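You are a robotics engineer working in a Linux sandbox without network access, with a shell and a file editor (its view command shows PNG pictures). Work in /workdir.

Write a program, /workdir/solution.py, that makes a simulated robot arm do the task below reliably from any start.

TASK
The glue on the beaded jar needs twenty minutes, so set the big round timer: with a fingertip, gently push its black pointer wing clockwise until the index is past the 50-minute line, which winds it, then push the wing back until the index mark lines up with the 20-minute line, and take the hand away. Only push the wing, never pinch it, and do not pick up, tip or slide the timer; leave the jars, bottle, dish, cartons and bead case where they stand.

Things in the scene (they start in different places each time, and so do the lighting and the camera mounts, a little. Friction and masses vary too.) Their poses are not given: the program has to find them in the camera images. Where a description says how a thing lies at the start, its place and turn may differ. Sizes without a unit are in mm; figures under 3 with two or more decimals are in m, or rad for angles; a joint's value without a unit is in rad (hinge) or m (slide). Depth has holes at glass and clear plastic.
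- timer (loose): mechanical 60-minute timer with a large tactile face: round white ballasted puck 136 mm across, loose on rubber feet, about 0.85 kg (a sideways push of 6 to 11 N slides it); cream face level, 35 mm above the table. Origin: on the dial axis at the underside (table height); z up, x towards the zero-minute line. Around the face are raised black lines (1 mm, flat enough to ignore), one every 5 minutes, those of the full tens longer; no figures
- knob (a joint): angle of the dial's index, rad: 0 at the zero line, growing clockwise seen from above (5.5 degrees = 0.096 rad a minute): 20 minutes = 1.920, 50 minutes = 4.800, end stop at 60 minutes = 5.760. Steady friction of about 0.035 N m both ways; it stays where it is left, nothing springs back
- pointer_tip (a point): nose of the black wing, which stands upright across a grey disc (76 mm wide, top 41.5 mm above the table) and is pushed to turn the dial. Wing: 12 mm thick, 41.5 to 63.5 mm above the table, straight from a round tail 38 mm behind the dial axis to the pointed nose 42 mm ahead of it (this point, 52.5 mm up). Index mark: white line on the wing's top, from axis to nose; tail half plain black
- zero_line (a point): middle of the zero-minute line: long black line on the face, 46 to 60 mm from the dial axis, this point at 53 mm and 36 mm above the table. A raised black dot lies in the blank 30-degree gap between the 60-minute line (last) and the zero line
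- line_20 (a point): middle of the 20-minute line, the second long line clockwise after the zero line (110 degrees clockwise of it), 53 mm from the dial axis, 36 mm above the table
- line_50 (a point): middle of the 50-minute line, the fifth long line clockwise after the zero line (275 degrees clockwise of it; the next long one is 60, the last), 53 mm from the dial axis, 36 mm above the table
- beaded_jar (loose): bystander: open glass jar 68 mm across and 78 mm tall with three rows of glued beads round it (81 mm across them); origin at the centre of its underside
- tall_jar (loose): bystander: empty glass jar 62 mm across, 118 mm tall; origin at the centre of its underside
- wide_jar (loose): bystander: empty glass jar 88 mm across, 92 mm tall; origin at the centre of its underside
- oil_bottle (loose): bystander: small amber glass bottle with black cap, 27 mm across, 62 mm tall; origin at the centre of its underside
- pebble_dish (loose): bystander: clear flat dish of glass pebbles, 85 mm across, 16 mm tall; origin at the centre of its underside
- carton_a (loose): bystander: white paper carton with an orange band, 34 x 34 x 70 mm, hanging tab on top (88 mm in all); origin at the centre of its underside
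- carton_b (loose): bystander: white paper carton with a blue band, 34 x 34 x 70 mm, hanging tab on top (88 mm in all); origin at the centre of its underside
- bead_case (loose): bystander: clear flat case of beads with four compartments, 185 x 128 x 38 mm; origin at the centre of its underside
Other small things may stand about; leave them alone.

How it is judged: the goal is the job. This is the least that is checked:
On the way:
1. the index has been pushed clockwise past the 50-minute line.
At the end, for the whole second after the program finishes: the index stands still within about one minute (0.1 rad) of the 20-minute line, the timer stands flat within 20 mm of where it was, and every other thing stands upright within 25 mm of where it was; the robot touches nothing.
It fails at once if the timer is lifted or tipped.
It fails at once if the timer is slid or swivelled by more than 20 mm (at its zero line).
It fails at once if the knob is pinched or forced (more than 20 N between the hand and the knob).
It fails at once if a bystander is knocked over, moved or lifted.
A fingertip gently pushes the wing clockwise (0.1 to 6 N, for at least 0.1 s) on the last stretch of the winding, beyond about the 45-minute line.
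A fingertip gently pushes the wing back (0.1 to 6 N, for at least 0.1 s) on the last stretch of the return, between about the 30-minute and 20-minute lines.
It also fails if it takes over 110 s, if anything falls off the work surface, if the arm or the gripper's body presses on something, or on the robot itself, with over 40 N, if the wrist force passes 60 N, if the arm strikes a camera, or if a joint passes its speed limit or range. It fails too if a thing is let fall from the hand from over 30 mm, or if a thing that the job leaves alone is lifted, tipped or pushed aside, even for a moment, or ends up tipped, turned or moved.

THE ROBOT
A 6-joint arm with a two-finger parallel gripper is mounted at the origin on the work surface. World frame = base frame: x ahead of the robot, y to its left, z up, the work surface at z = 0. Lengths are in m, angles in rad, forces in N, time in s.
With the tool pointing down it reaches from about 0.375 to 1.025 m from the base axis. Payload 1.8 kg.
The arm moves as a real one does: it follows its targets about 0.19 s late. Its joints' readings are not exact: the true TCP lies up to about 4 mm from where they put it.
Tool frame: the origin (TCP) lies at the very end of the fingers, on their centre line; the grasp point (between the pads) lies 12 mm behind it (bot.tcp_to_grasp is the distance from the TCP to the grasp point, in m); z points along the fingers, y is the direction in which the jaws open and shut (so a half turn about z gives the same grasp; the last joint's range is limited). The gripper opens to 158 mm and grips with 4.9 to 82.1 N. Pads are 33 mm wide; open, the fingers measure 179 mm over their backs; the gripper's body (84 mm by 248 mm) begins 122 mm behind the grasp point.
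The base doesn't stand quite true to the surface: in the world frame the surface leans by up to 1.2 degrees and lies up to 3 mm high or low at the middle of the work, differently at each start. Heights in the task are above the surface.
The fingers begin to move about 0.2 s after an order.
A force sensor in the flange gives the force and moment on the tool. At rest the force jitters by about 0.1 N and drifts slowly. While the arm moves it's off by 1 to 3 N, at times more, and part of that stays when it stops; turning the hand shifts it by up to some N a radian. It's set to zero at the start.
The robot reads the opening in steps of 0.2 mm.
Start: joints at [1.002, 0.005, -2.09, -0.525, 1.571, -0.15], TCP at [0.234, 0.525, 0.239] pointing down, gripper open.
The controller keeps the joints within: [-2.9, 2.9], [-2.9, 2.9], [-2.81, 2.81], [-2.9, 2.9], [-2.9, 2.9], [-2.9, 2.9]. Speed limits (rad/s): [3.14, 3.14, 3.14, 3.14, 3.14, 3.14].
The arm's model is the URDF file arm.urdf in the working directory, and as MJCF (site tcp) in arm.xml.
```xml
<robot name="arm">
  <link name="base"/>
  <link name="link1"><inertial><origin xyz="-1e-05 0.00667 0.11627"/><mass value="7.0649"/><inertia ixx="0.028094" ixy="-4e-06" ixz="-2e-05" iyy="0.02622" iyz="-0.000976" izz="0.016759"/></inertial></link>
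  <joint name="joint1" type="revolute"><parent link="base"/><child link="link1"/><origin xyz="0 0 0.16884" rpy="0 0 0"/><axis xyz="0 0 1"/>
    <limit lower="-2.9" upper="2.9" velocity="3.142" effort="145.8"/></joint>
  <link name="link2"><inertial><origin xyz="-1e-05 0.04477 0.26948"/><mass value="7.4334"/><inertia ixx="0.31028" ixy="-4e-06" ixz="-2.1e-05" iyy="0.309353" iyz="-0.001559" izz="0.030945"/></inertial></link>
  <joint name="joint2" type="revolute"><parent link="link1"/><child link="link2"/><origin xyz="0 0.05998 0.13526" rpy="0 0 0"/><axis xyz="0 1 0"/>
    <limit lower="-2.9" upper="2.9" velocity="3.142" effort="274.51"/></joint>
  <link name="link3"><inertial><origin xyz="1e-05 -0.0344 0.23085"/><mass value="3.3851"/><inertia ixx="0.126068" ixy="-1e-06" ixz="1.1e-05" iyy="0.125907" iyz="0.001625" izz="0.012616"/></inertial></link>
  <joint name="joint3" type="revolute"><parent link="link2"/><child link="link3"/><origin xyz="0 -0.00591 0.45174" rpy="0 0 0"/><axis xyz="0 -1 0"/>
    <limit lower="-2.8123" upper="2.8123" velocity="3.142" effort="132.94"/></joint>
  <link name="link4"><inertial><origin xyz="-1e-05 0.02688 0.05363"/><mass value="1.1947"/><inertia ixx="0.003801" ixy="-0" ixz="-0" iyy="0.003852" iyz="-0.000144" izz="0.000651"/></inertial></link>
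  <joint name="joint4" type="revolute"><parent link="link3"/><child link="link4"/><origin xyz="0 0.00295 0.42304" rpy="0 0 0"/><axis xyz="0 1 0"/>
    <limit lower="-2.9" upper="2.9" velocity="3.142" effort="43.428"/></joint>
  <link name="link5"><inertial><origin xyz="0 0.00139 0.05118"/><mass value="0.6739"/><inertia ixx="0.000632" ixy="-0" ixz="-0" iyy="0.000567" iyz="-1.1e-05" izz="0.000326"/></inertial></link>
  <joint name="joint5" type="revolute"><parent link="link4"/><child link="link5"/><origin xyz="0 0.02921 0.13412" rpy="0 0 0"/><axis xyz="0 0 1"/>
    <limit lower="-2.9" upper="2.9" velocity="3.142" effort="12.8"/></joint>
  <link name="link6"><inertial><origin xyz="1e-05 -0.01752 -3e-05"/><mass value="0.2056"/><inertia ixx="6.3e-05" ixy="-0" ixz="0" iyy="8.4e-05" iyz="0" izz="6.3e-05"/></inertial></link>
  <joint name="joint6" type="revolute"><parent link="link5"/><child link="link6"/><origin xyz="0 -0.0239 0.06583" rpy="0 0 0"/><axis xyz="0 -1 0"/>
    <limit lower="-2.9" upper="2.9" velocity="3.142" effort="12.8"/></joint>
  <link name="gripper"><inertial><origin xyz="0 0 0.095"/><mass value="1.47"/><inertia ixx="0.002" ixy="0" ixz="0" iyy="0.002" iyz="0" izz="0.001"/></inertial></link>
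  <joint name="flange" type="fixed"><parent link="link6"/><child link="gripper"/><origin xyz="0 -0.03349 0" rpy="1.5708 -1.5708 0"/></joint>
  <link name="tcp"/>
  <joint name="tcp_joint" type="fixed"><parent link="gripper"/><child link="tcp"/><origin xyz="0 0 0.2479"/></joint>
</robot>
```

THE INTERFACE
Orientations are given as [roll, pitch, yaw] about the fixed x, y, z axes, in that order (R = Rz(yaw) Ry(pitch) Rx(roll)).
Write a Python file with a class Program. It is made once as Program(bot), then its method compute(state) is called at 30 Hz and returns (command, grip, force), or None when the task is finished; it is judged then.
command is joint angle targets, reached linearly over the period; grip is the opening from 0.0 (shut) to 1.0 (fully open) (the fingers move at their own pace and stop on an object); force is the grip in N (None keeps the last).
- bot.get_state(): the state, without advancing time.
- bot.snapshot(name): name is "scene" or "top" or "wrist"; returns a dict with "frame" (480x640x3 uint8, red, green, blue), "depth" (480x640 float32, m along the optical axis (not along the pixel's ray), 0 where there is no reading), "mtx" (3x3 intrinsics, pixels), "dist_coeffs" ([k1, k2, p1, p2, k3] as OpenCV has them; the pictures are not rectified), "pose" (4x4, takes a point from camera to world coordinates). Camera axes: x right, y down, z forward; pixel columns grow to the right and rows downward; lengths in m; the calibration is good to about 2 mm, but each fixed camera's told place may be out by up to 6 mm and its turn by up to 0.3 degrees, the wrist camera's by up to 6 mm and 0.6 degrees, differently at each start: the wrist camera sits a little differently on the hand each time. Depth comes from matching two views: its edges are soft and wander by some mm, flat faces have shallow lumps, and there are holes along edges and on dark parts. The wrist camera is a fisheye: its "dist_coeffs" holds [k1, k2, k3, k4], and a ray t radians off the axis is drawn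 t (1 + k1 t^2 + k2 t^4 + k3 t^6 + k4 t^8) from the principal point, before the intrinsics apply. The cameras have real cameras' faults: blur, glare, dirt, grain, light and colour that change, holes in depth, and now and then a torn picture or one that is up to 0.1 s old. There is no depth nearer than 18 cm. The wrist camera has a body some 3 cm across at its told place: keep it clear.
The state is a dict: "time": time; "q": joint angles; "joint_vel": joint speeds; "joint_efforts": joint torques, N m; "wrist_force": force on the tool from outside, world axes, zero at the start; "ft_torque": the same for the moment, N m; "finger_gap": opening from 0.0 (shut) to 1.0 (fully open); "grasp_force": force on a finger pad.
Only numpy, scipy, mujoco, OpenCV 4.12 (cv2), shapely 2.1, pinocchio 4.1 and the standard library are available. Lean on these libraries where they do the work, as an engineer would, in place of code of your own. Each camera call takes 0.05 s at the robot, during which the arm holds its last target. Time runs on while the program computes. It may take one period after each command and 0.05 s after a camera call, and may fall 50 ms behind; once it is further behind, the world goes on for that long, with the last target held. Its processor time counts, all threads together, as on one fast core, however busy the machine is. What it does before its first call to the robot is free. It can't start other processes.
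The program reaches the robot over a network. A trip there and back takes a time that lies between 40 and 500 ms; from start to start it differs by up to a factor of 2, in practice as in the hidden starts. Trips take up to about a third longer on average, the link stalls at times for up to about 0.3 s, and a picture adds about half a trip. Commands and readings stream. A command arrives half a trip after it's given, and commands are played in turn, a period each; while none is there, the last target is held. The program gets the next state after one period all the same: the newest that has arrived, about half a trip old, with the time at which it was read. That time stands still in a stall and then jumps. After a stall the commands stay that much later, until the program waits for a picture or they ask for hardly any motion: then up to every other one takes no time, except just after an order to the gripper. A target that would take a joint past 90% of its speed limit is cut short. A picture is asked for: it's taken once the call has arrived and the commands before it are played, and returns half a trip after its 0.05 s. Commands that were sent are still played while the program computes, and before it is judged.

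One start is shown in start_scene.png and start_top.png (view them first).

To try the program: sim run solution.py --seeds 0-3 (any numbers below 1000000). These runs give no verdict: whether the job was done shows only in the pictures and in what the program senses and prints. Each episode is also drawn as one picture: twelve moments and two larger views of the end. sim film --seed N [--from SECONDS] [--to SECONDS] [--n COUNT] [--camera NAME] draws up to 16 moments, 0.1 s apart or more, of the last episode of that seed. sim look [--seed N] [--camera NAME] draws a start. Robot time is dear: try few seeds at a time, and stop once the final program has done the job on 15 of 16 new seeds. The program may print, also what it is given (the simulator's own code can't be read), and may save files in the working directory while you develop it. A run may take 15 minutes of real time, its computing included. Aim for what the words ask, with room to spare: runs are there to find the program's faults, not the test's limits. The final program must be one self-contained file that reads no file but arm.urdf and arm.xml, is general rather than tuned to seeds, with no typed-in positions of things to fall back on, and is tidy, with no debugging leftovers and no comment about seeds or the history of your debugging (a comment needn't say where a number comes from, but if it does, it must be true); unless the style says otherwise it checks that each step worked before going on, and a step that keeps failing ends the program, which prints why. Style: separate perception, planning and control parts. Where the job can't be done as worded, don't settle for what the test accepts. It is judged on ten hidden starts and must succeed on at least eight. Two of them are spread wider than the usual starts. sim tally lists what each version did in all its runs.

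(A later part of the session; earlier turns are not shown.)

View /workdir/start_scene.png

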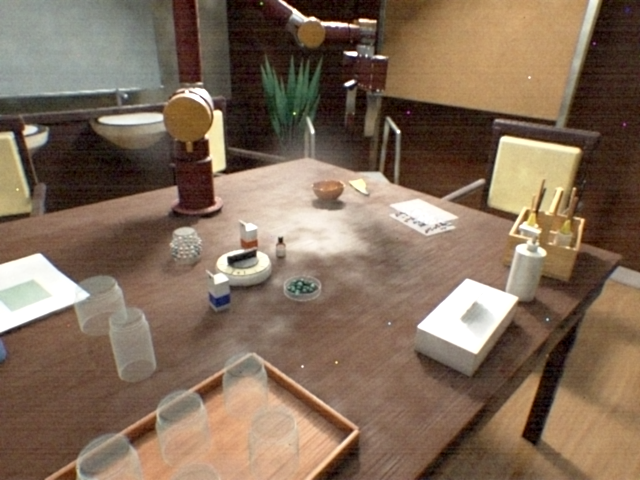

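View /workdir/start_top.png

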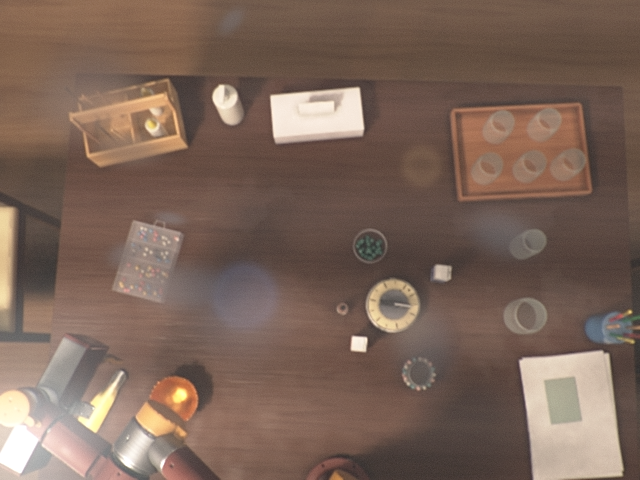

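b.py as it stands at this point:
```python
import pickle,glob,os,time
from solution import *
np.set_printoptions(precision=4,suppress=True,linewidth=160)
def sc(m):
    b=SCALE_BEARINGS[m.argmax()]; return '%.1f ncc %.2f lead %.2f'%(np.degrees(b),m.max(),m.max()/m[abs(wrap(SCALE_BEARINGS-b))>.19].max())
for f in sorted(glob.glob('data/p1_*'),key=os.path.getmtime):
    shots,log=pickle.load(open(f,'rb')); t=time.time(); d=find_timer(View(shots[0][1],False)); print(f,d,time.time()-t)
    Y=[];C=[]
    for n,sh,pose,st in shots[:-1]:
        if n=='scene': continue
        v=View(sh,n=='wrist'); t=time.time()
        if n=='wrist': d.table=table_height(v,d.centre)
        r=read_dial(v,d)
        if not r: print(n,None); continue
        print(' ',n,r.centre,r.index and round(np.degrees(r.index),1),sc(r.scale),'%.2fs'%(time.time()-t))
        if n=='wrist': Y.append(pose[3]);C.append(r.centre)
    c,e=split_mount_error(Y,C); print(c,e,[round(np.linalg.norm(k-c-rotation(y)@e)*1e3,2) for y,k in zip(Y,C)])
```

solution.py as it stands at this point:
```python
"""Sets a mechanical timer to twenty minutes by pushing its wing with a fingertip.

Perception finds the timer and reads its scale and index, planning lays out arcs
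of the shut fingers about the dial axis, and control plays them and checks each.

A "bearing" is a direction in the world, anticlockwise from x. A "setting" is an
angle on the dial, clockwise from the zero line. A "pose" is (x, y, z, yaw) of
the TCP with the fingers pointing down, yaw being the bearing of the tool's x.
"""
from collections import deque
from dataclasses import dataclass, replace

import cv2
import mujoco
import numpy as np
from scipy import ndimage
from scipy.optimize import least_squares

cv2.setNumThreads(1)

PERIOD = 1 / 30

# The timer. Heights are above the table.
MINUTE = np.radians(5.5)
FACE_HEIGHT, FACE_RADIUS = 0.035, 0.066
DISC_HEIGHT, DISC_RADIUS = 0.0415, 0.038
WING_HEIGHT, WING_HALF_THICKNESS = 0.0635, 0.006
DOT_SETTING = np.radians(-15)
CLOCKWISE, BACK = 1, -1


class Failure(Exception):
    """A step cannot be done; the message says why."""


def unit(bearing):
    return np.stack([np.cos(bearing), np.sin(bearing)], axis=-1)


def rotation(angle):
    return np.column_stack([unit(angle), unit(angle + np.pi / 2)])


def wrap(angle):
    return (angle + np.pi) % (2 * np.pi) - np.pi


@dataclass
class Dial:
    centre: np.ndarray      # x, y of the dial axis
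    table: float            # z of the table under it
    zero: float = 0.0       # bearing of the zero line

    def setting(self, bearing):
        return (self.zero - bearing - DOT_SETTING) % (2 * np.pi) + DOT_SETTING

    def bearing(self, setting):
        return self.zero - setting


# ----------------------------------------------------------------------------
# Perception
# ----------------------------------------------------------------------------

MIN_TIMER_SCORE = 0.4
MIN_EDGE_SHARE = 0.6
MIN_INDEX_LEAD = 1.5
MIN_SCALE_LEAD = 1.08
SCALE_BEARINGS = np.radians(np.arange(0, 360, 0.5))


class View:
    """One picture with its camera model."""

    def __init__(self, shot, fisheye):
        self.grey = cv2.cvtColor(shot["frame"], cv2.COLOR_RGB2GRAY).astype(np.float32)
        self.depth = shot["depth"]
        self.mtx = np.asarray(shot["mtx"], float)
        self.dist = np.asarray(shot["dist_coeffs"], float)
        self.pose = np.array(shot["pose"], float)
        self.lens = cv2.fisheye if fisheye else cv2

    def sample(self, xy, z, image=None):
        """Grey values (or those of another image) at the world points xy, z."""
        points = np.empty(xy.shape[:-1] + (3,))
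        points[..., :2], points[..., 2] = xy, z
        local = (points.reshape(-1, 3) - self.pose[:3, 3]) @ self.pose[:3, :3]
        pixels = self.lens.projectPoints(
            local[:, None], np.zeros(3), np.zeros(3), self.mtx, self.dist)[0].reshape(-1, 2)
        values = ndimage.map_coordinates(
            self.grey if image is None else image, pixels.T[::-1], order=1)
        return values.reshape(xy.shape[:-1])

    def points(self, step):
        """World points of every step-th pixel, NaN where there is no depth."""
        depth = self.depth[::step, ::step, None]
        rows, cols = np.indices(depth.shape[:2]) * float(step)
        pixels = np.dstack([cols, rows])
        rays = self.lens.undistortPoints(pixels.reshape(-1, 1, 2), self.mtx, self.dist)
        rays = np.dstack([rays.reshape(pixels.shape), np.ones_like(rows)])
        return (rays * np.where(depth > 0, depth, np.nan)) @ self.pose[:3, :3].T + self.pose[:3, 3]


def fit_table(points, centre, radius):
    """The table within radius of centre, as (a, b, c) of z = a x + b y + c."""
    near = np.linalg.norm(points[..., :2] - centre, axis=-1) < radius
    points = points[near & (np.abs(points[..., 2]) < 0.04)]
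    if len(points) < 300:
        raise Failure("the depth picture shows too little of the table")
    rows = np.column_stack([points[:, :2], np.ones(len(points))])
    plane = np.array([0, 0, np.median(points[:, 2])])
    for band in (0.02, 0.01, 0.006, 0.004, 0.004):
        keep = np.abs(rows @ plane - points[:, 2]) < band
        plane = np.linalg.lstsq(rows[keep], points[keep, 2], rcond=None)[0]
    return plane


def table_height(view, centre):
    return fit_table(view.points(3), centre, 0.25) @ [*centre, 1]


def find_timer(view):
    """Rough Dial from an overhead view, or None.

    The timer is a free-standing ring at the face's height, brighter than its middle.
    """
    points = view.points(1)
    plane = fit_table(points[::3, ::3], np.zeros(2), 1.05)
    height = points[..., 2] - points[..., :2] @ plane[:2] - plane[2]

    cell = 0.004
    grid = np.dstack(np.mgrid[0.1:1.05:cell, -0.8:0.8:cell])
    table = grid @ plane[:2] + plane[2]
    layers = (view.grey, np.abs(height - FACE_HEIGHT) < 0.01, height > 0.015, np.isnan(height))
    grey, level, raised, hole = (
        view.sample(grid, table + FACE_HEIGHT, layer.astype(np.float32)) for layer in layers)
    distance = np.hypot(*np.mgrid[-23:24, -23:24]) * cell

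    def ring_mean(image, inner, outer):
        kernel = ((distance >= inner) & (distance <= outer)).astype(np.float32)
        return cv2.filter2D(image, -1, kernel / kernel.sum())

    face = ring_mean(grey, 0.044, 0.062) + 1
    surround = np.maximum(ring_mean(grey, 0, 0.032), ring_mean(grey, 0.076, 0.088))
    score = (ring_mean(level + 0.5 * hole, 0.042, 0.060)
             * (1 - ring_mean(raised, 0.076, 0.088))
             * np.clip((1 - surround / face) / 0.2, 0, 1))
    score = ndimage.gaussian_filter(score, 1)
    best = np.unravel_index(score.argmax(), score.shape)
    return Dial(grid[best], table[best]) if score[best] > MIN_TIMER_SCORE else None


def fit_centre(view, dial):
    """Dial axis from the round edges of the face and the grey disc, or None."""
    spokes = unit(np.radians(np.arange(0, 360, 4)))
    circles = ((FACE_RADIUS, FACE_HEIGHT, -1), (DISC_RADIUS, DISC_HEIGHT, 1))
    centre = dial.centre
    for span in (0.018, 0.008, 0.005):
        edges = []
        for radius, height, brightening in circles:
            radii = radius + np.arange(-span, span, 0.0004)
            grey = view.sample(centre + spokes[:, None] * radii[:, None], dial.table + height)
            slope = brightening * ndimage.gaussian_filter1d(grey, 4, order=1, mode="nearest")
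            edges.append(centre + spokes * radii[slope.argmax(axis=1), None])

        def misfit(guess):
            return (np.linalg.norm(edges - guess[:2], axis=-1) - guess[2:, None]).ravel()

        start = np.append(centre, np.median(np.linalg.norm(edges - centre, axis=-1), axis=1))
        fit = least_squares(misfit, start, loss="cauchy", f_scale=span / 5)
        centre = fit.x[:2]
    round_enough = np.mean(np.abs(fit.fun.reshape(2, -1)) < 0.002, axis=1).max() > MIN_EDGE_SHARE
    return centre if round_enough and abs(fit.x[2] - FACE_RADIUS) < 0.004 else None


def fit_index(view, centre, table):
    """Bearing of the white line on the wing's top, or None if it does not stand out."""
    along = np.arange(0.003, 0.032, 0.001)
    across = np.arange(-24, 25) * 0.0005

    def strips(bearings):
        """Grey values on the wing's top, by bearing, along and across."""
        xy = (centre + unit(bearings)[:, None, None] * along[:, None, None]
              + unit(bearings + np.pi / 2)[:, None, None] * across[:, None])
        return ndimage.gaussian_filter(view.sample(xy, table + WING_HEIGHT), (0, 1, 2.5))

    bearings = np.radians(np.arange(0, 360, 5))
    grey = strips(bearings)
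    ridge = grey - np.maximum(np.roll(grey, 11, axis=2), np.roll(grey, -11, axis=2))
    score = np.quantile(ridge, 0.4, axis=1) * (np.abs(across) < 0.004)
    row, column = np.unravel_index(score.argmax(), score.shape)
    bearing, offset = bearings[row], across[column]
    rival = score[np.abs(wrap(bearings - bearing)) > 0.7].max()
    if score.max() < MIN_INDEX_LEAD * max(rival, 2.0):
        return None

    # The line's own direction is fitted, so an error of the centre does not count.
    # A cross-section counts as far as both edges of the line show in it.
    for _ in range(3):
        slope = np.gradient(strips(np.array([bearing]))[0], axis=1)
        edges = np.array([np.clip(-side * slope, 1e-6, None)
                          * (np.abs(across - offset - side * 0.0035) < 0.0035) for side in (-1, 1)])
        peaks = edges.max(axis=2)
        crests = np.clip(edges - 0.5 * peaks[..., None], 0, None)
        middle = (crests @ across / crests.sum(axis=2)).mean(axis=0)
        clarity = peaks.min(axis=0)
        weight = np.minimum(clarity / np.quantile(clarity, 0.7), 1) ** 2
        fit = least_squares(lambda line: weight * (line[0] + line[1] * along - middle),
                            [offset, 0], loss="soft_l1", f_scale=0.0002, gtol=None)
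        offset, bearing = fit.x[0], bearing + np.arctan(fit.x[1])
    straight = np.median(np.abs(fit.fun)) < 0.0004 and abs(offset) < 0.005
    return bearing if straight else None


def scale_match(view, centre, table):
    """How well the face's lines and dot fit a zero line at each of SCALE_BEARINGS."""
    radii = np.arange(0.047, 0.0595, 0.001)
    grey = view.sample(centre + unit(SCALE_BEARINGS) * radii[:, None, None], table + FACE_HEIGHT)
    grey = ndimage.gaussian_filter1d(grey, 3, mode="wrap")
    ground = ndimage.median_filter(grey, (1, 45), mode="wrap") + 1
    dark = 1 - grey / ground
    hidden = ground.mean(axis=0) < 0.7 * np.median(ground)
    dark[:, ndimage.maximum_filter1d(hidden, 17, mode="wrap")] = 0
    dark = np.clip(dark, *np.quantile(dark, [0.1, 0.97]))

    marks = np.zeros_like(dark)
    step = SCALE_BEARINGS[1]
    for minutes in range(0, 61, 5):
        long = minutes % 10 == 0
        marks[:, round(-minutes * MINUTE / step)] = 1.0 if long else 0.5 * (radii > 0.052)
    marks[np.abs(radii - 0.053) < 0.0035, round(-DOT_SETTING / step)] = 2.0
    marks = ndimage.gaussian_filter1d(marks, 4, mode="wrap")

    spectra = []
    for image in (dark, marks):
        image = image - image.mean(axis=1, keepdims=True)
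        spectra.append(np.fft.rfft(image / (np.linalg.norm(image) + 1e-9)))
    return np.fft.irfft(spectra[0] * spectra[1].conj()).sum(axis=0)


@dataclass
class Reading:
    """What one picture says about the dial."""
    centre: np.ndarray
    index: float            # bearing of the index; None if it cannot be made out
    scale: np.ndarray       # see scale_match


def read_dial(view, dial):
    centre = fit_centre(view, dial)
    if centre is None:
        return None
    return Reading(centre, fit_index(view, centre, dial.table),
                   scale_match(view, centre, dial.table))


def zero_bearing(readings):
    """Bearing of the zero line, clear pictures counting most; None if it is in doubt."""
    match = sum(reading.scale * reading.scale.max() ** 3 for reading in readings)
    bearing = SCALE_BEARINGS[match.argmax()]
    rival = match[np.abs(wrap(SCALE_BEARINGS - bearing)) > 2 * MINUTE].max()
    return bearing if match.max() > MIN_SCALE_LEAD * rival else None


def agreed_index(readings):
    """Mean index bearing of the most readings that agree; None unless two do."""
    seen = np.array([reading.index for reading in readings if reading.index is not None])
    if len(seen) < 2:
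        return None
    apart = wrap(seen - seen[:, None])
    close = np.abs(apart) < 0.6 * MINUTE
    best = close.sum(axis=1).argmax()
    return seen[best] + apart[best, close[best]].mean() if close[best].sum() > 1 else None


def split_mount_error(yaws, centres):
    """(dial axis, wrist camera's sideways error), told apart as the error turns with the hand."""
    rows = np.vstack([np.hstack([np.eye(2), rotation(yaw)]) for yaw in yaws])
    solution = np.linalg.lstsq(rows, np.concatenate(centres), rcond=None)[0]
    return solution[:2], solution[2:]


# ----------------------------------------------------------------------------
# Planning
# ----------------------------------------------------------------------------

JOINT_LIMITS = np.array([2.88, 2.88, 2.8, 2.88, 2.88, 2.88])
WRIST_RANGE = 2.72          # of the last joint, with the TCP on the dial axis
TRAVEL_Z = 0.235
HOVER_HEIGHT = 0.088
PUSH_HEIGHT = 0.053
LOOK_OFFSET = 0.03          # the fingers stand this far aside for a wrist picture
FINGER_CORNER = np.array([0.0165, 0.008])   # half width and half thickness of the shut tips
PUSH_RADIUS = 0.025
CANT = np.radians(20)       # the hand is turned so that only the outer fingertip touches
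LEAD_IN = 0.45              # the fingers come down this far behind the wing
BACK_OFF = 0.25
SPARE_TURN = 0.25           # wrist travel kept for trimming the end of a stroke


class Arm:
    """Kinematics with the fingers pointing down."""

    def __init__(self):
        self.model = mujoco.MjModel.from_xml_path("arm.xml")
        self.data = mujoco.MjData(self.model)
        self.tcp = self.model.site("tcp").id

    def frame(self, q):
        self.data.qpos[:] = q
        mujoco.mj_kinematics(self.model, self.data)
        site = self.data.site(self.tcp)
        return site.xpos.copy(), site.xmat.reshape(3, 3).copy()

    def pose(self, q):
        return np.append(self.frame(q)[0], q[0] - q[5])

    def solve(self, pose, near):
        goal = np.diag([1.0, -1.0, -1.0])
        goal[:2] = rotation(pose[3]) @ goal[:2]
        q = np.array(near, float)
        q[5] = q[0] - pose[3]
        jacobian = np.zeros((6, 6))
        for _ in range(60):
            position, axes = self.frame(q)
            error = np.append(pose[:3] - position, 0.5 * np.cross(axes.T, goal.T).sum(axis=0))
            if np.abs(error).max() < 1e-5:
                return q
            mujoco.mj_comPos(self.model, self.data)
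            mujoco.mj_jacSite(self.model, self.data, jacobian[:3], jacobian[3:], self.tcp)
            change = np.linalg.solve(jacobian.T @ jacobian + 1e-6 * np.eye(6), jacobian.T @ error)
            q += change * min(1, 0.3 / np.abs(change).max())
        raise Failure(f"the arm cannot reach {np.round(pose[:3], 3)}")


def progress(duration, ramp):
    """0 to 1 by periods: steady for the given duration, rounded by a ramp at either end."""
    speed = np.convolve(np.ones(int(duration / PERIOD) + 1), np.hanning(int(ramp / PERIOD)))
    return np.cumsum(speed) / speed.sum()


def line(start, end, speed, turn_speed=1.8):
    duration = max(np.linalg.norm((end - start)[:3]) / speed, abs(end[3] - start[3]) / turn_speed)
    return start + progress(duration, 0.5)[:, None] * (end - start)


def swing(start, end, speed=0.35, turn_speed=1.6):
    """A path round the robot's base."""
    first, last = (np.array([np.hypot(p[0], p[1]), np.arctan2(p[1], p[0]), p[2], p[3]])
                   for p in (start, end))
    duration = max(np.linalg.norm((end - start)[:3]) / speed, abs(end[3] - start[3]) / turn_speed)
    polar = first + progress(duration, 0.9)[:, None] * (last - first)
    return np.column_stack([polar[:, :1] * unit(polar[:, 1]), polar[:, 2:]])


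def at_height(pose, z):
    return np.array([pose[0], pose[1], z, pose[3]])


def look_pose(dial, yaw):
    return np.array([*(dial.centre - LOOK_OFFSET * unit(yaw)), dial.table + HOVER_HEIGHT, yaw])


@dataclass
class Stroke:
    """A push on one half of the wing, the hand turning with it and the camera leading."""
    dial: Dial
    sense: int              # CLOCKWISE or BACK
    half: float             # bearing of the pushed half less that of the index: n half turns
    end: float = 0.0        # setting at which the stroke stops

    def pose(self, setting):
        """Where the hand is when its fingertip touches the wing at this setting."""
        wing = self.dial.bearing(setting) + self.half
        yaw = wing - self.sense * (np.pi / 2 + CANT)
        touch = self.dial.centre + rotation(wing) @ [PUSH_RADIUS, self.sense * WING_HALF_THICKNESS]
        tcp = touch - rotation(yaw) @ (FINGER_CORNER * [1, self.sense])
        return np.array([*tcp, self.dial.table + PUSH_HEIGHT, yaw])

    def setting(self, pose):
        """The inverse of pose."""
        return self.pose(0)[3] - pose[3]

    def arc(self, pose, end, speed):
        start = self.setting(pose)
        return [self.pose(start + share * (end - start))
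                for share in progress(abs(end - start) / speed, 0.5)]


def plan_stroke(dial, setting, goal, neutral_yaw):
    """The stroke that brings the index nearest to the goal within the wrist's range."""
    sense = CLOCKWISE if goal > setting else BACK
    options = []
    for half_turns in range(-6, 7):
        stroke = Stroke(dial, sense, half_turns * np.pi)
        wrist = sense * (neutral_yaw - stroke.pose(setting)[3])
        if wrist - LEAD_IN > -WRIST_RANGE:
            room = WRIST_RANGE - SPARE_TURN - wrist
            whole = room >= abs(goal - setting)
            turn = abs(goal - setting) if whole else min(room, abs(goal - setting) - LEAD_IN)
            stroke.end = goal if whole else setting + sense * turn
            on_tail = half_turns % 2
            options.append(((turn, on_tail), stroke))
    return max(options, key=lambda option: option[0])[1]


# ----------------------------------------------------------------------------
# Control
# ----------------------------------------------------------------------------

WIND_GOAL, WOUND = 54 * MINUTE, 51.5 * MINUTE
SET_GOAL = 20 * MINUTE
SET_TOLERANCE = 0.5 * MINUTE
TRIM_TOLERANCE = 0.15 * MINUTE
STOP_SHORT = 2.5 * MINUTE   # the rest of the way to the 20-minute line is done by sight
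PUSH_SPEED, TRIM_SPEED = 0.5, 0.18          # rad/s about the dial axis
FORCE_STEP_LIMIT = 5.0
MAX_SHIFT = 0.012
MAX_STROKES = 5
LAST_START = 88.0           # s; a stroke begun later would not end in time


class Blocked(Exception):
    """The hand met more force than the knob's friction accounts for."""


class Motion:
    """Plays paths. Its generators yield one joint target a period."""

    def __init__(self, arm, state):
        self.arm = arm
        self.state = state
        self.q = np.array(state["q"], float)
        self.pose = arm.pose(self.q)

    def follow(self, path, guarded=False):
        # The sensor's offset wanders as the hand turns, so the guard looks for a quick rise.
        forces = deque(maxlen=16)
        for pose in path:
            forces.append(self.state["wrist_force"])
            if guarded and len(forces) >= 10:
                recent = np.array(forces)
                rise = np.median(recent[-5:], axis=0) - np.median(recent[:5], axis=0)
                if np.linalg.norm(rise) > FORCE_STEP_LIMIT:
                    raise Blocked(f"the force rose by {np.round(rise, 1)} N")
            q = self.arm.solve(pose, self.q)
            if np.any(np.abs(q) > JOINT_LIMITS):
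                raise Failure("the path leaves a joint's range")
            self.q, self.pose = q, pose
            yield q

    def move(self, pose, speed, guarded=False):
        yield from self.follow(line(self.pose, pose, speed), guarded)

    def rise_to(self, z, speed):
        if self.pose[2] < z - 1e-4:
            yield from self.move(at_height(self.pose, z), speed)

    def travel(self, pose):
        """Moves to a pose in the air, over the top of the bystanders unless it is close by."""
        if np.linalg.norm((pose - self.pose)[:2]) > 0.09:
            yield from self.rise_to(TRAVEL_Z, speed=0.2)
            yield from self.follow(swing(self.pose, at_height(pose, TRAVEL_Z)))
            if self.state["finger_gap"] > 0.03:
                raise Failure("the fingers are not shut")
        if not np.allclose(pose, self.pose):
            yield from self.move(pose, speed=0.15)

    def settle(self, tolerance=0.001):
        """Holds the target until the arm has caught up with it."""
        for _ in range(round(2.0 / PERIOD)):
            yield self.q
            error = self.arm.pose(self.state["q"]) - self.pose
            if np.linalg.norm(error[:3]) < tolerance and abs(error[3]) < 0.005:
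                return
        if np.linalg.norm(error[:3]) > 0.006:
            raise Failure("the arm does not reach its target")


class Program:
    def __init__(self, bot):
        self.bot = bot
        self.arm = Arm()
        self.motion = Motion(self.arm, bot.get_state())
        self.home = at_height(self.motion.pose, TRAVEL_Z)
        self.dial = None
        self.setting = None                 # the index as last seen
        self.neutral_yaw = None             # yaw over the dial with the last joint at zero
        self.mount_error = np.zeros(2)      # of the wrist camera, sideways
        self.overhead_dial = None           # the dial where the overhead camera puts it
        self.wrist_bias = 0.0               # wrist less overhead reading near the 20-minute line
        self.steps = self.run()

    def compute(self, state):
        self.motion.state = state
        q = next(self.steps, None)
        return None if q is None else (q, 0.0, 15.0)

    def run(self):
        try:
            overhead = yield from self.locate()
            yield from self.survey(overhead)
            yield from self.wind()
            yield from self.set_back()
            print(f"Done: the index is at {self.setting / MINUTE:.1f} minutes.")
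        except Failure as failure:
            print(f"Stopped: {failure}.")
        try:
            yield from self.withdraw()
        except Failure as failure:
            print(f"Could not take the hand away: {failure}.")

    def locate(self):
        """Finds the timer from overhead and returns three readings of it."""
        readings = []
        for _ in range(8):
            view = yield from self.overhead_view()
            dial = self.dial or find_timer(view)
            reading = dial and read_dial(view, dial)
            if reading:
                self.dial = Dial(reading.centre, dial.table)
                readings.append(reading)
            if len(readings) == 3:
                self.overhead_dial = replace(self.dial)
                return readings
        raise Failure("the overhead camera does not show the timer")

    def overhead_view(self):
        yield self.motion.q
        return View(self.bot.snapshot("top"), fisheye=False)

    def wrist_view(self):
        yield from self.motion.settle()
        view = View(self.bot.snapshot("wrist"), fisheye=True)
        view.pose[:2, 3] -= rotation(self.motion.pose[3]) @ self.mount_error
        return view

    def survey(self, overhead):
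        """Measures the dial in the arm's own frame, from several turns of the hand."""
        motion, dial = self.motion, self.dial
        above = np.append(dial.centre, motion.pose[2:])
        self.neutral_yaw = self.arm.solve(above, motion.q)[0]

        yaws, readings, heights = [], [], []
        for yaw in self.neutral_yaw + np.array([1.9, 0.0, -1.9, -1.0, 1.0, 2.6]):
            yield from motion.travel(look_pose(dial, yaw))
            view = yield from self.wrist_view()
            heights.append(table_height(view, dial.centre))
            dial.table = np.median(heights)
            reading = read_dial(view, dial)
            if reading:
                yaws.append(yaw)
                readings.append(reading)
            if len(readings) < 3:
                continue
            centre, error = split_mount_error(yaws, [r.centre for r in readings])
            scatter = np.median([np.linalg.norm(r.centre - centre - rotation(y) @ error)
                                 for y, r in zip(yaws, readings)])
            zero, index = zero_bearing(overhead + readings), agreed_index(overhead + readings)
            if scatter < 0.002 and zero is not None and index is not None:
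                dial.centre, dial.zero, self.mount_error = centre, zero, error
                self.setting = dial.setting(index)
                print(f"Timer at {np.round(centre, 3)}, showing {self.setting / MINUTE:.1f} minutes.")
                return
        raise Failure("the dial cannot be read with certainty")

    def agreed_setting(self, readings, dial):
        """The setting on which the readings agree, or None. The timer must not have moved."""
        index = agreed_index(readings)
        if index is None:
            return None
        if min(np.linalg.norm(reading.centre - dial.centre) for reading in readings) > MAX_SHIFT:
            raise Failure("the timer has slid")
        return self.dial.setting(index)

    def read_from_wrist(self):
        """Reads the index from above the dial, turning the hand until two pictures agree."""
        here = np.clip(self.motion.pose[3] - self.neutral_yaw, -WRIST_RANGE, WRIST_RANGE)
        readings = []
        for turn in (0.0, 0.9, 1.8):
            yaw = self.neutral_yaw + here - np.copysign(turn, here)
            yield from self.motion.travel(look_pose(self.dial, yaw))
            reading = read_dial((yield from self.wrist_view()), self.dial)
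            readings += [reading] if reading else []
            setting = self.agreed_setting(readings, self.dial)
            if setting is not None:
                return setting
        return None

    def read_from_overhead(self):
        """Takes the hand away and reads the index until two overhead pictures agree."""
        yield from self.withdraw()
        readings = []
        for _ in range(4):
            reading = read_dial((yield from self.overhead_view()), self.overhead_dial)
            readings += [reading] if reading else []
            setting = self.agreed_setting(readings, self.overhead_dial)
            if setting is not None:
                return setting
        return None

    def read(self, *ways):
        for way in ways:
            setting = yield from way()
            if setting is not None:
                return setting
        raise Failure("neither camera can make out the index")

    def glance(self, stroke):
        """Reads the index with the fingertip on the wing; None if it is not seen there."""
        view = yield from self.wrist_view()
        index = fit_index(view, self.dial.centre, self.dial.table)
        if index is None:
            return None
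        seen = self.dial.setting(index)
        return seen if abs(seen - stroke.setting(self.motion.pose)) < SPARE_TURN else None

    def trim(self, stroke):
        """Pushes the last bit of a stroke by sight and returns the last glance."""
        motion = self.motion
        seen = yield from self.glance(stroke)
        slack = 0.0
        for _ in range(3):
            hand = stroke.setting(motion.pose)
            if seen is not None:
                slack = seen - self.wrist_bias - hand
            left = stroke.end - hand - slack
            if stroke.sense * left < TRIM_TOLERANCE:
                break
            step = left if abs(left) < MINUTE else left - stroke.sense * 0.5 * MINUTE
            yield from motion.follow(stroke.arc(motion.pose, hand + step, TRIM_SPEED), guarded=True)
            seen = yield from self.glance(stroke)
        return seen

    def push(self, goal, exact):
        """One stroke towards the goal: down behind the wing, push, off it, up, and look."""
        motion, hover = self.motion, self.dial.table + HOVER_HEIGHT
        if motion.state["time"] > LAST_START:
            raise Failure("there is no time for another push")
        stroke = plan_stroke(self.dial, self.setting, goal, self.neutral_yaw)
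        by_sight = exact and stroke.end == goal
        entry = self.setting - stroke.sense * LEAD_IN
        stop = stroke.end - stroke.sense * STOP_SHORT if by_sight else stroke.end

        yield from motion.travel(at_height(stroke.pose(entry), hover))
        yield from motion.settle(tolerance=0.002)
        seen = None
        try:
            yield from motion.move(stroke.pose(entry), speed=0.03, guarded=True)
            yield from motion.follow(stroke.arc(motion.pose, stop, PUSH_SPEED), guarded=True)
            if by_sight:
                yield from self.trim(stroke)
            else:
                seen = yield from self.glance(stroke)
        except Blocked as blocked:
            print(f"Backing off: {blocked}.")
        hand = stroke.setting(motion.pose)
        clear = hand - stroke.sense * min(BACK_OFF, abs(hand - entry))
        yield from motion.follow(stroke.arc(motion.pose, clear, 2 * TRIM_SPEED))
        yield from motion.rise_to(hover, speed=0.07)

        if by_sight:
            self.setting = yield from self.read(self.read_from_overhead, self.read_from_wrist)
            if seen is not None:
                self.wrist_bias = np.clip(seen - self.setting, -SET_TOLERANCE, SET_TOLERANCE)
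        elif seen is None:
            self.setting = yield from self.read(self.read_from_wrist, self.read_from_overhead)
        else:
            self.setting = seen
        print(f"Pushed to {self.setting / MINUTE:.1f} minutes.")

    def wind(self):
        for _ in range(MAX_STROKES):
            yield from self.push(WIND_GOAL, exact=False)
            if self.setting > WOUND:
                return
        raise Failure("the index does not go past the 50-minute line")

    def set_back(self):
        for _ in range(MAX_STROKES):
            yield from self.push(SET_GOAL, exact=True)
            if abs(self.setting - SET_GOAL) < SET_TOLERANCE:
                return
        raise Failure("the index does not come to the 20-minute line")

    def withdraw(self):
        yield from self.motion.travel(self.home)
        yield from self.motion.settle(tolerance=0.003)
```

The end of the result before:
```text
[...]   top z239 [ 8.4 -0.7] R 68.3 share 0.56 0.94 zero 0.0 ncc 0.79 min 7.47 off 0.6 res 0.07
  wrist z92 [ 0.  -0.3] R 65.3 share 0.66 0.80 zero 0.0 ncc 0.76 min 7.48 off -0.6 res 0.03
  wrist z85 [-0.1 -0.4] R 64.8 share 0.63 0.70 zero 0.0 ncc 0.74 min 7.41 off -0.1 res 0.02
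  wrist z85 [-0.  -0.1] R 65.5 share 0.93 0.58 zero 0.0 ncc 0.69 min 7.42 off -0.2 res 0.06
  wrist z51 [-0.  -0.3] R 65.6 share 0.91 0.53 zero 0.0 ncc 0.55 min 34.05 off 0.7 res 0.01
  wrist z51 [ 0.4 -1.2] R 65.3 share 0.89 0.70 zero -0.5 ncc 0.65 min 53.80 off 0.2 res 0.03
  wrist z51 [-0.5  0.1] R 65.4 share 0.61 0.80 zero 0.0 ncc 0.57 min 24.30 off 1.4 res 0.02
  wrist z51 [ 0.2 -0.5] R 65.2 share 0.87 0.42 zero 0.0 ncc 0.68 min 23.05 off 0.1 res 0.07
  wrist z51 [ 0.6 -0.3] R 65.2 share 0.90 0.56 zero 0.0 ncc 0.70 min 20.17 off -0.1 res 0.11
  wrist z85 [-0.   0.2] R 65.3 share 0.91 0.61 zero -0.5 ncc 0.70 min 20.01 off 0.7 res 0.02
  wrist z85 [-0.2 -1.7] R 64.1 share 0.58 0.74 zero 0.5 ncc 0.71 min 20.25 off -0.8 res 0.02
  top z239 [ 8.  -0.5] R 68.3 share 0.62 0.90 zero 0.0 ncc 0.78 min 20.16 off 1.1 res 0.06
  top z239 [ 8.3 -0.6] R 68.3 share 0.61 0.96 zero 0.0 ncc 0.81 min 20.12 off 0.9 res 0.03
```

```bash
cd /workdir; head -7 ed.py > ed2.py; cat >> ed2.py <<'E'
rep('''            return (np.linalg.norm(edges - guess[:2], axis=-1) - guess[2:, None]).ravel()
''','''            return np.linalg.norm(edges - guess[:2], axis=-1) - guess[2:, None]
''')
rep('''least_squares(misfit, start, loss="cauchy", f_scale=span / 5)''','''least_squares(lambda guess: (trust * misfit(guess)).ravel(), start,
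                            loss="cauchy", f_scale=span / 6)''')
rep("np.abs(fit.fun.reshape(2, -1))","np.abs(misfit(fit.x))")
rep('''    centre = dial.centre
    for span''','''    trust = np.array([[1.0], [0.5]])    # the wing and its shadow spoil the disc's edge
    centre = dial.centre
    for span''')
rep('''        slack = 0.0
        for _ in range(3):''','''        slack = 0.0
        for _ in range(5):''')
rep('''        stop = stroke.end - stroke.sense * STOP_SHORT if by_sight else stroke.end
''','''        short = min(STOP_SHORT, abs(goal - self.setting) + MINUTE) if by_sight else 0.0
        stop = stroke.end - stroke.sense * short
''')
rep("LAST_START = 88.0","LAST_START = 78.0")
rep("would not end in time","might not end in time")
open('solution.py','w').write(s)
E
python3 ed2.py; python3 b.py | grep '^\['; python3 e.py 3 | grep wrist | cut -c1-60
cat solution.py wrap.txt > dev.py
cat dev.py - > inj1.py <<'E'
_Q=Program
class Program(_Q):
    first=True
    def glance(s,k):
        r=yield from super().glance(k)
        return r+.8*MINUTE if s.first and r and k.end==SET_GOAL else r
    def read_from_overhead(s):
        s.first=False; return (yield from super().read_from_overhead())
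    def trim(s,k):
        s.wrist_bias=0; return (yield from super().trim(k))
    def compute(s,st):
        if 21<st['time']<21.5: st=dict(st,wrist_force=st['wrist_force']+[0,0,8])
        return super().compute(st)
E
cat dev.py - > inj2.py <<'E'
_f=fit_index
def fit_index(v,c,t): return None if v.lens is cv2.fisheye else _f(v,c,t)
E
sim run inj1.py --seeds 0; sim run inj2.py --seeds 6; sim run dev.py --seeds 3-5; python3 c.py 5
```

View /workdir/m.png

```text
[0.6175 0.1403] [-0.0029  0.0039] [np.float64(0.36), np.float64(0.13), np.float64(0.19), np.float64(0.38)]
[ 0.5258 -0.0259] [-0.0005  0.    ] [np.float64(0.32), np.float64(0.25), np.float64(0.15), np.float64(0.25)]
[0.5493 0.0264] [-0.0041 -0.0023] [np.float64(0.93), np.float64(1.13), np.float64(0.68), np.float64(0.2)]
[ 0.6002 -0.0684] [-0.001  -0.0021] [np.float64(0.33), np.float64(0.07), np.float64(0.34), np.float64(0.47)]
  wrist z87 [-0.5  3.2] R 68.4 share 0.90 0.84 zero -107.0 n
  wrist z85 [ 1.  -0.2] R 68.4 share 0.91 0.96 zero -174.0 n
  wrist z85 [-2.2 -0.7] R 68.5 share 0.93 0.88 zero 131.0 nc
  wrist z51 [-3.4  0.4] R 68.3 share 0.91 0.77 zero 91.5 ncc
  wrist z51 [1.1 2.2] R 68.0 share 0.82 0.87 zero -166.0 ncc
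  wrist z51 [0.7 2.8] R 68.0 share 0.86 0.87 zero -168.5 ncc
  wrist z51 [0.8 2.7] R 68.1 share 0.81 0.88 zero -167.5 ncc
  wrist z85 [0.6 2.7] R 68.3 share 0.86 0.91 zero -52.0 ncc 
  wrist z85 [1.1 1.3] R 68.5 share 0.91 0.96 zero 31.0 ncc 0
  wrist z86 [-0.  -0.5] R 65.7 share 0.89 1.00 zero 0.5 ncc 
  wrist z85 [-0.  -0.1] R 65.3 share 0.76 1.00 zero 0.0 ncc 
  wrist z85 [-0.6  0.1] R 64.6 share 0.93 0.92 zero 0.5 ncc 
  wrist z51 [-0.4  0. ] R 64.7 share 0.90 0.98 zero 0.0 ncc 
  wrist z51 [-0.5  0.4] R 64.9 share 0.91 0.98 zero 0.0 ncc 
  wrist z51 [-0.2 -0.3] R 65.3 share 0.73 0.99 zero 0.0 ncc 
  wrist z51 [0.2 0.4] R 65.5 share 0.78 0.94 zero 55.5 ncc 0
  wrist z51 [0.  0.3] R 65.5 share 0.83 0.96 zero 55.5 ncc 0
  wrist z85 [-0.  -0.2] R 65.7 share 0.92 1.00 zero 0.0 ncc 
  wrist z85 [-0.5 -0.3] R 65.4 share 0.84 0.99 zero 0.5 ncc 
  wrist z92 [-0.   0.4] R 65.3 share 0.63 0.93 zero 0.0 ncc 
  wrist z85 [0.2 0.5] R 65.3 share 0.68 0.98 zero 0.0 ncc 0.
  wrist z85 [-0.   0.1] R 65.5 share 0.93 0.93 zero 0.0 ncc 
  wrist z51 [-0.  -0.1] R 65.7 share 0.89 0.98 zero 0.0 ncc 
  wrist z51 [ 0.4 -0.6] R 65.3 share 0.89 1.00 zero -0.5 ncc
  wrist z51 [-1.3  2.1] R 66.7 share 0.76 0.94 zero -1.5 ncc
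  wrist z51 [ 0.3 -0.3] R 65.2 share 0.87 0.94 zero -0.5 ncc
  wrist z51 [0.5 0. ] R 65.2 share 0.90 0.84 zero -0.5 ncc 0
  wrist z85 [0.  0.5] R 65.4 share 0.90 0.97 zero -0.5 ncc 0
  wrist z85 [-0.1  0. ] R 65.2 share 0.66 0.94 zero -0.5 ncc
seed 0: ran (89.85 s, 0.43 s of it while the program computed)
  peaks (forces smoothed over 0.04 s; joint_speed as a share of its limit): {'wrist_N': 3.55, 'joint_speed': 0.59}
  printed:
    Timer at [ 0.549 -0.012], showing 11.3 minutes.
    Backing off: the force rose by [ 0.5 -0.2  8.8] N.
    Pushed to 15.9 minutes.
       t 39.8 half 0 hand 54.00 seen 53.82
    Pushed to 53.8 minutes.
       t 53.0 half 1 hand 22.50 seen 21.74
       t 55.4 half 1 hand 20.46 seen 20.19
       t 57.1 half 1 hand 19.47 seen 18.88
    Pushed to 18.9 minutes.
       t 72.9 half 1 hand 17.88 seen 18.84
       t 74.4 half 1 hand 18.54 seen 18.76
       t 76.0 half 1 hand 19.27 seen 18.75
       t 77.7 half 1 hand 20.03 seen 19.59
       t 79.1 half 1 hand 20.44 seen 20.03
    Pushed to 20.2 minutes.
    Done: the index is at 20.2 minutes.
    TOP min 20.07 shift [ 0.1 -0.2] swivel -0.5
    TOP min 20.08 shift [ 0.2 -0.4] swivel -0.5
seed 0 drawn, picture: /workdir/pics/film_9_0.png
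1 run
seed 6: ran (89.3 s, 0.44 s of it while the program computed)
  peaks (forces smoothed over 0.04 s; joint_speed as a share of its limit): {'wrist_N': 3.58, 'joint_speed': 0.58}
  printed:
    Timer at [ 0.6   -0.068], showing 3.5 minutes.
       t 25.7 half 0 hand 39.39 seen None
    Pushed to 39.5 minutes.
       t 49.1 half 1 hand 54.00 seen None
    Pushed to 53.4 minutes.
       t 74.8 half 0 hand 27.93 seen None
    Pushed to 27.1 minutes.
    Stopped: there is no time for another push.
    TOP min 27.15 shift [-0.1  0.2] swivel 0.0
    TOP min 27.16 shift [0.  0.2] swivel 0.0
seed 6 drawn, picture: /workdir/pics/film_10_6.png
1 run
seed 3: ran (64.75 s, 0.52 s of it while the program computed)
  peaks (forces smoothed over 0.04 s; joint_speed as a share of its limit): {'wrist_N': 2.75, 'joint_speed': 0.58}
  printed:
    Timer at [ 0.526 -0.026], showing 9.2 minutes.
       t 23.1 half 0 hand 31.31 seen 30.83
    Pushed to 30.8 minutes.
       t 36.8 half 1 hand 54.00 seen 53.53
    Pushed to 53.5 minutes.
       t 50.2 half 0 hand 22.50 seen 21.83
       t 52.2 half 0 hand 21.17 seen 20.65
       t 53.9 half 0 hand 20.52 seen 19.93
    Pushed to 19.9 minutes.
    Done: the index is at 19.9 minutes.
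    TOP min 20.01 shift [0.6 0.2] swivel 0.5
    TOP min 20.01 shift [0.3 0. ] swivel 0.5
seed 4: ran (72.67 s, 0.44 s of it while the program computed)
  peaks (forces smoothed over 0.04 s; joint_speed as a share of its limit): {'wrist_N': 4.17, 'joint_speed': 0.59}
  printed:
    Timer at [ 0.628 -0.063], showing 8.6 minutes.
       t 26.4 half 0 hand 47.25 seen 46.93
    Pushed to 46.9 minutes.
       t 37.1 half 1 hand 54.00 seen 53.91
    Pushed to 53.9 minutes.
       t 48.0 half 0 hand 35.79 seen 34.65
    Pushed to 34.6 minutes.
       t 59.2 half 1 hand 22.50 seen 22.62
       t 61.5 half 1 hand 20.38 seen 20.45
       t 62.8 half 1 hand 19.93 seen 20.0
    Pushed to 20.0 minutes.
    Done: the index is at 20.0 minutes.
    TOP min 20.13 shift [-0.1 -0. ] swivel 0.0
    TOP min 20.26 shift [-0.1 -0. ] swivel 0.5
seed 5: ran (67.93 s, 0.42 s of it while the program computed)
  peaks (forces smoothed over 0.04 s; joint_speed as a share of its limit): {'wrist_N': 3.23, 'joint_speed': 0.58}
  printed:
    Timer at [0.644 0.017], showing 3.9 minutes.
       t 22.2 half 1 hand 23.02 seen 23.02
    Pushed to 23.0 minutes.
       t 37.7 half 0 hand 54.00 seen 53.98
    Pushed to 54.0 minutes.
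       t 51.3 half 1 hand 22.50 seen 21.64
       t 53.9 half 1 hand 21.36 seen 21.08
       t 55.8 half 1 hand 20.78 seen 20.35
       t 57.3 half 1 hand 20.44 seen 20.05
    Pushed to 20.0 minutes.
    Done: the index is at 20.0 minutes.
    TOP min 19.98 shift [-0.3 -0. ] swivel 0.0
    TOP min 19.94 shift [-0.4 -0. ] swivel 0.0
seed 3 drawn, picture: /workdir/pics/film_13_3.png
seed 4 drawn, picture: /workdir/pics/film_13_4.png
seed 5 drawn, picture: /workdir/pics/film_13_5.png
3 run
data/d_338482.pkl [ 0.549 -0.012] dz -4.0 0.3 dr -2.6 5.3 rise 9.7
data/d_380110.pkl [ 0.6   -0.068] dz -4.0 0.3 dr -1.6 3.7 rise 3.6
data/d_313336.pkl [ 0.526 -0.026] dz -3.4 0.5 dr -2.3 3.8 rise 3.9
data/d_330970.pkl [0.644 0.017] dz -4.6 0.6 dr -3.4 5.9 rise 3.6
data/d_340208.pkl [ 0.628 -0.063] dz -4.5 0.3 dr -2.1 4.1 rise 4.6
```

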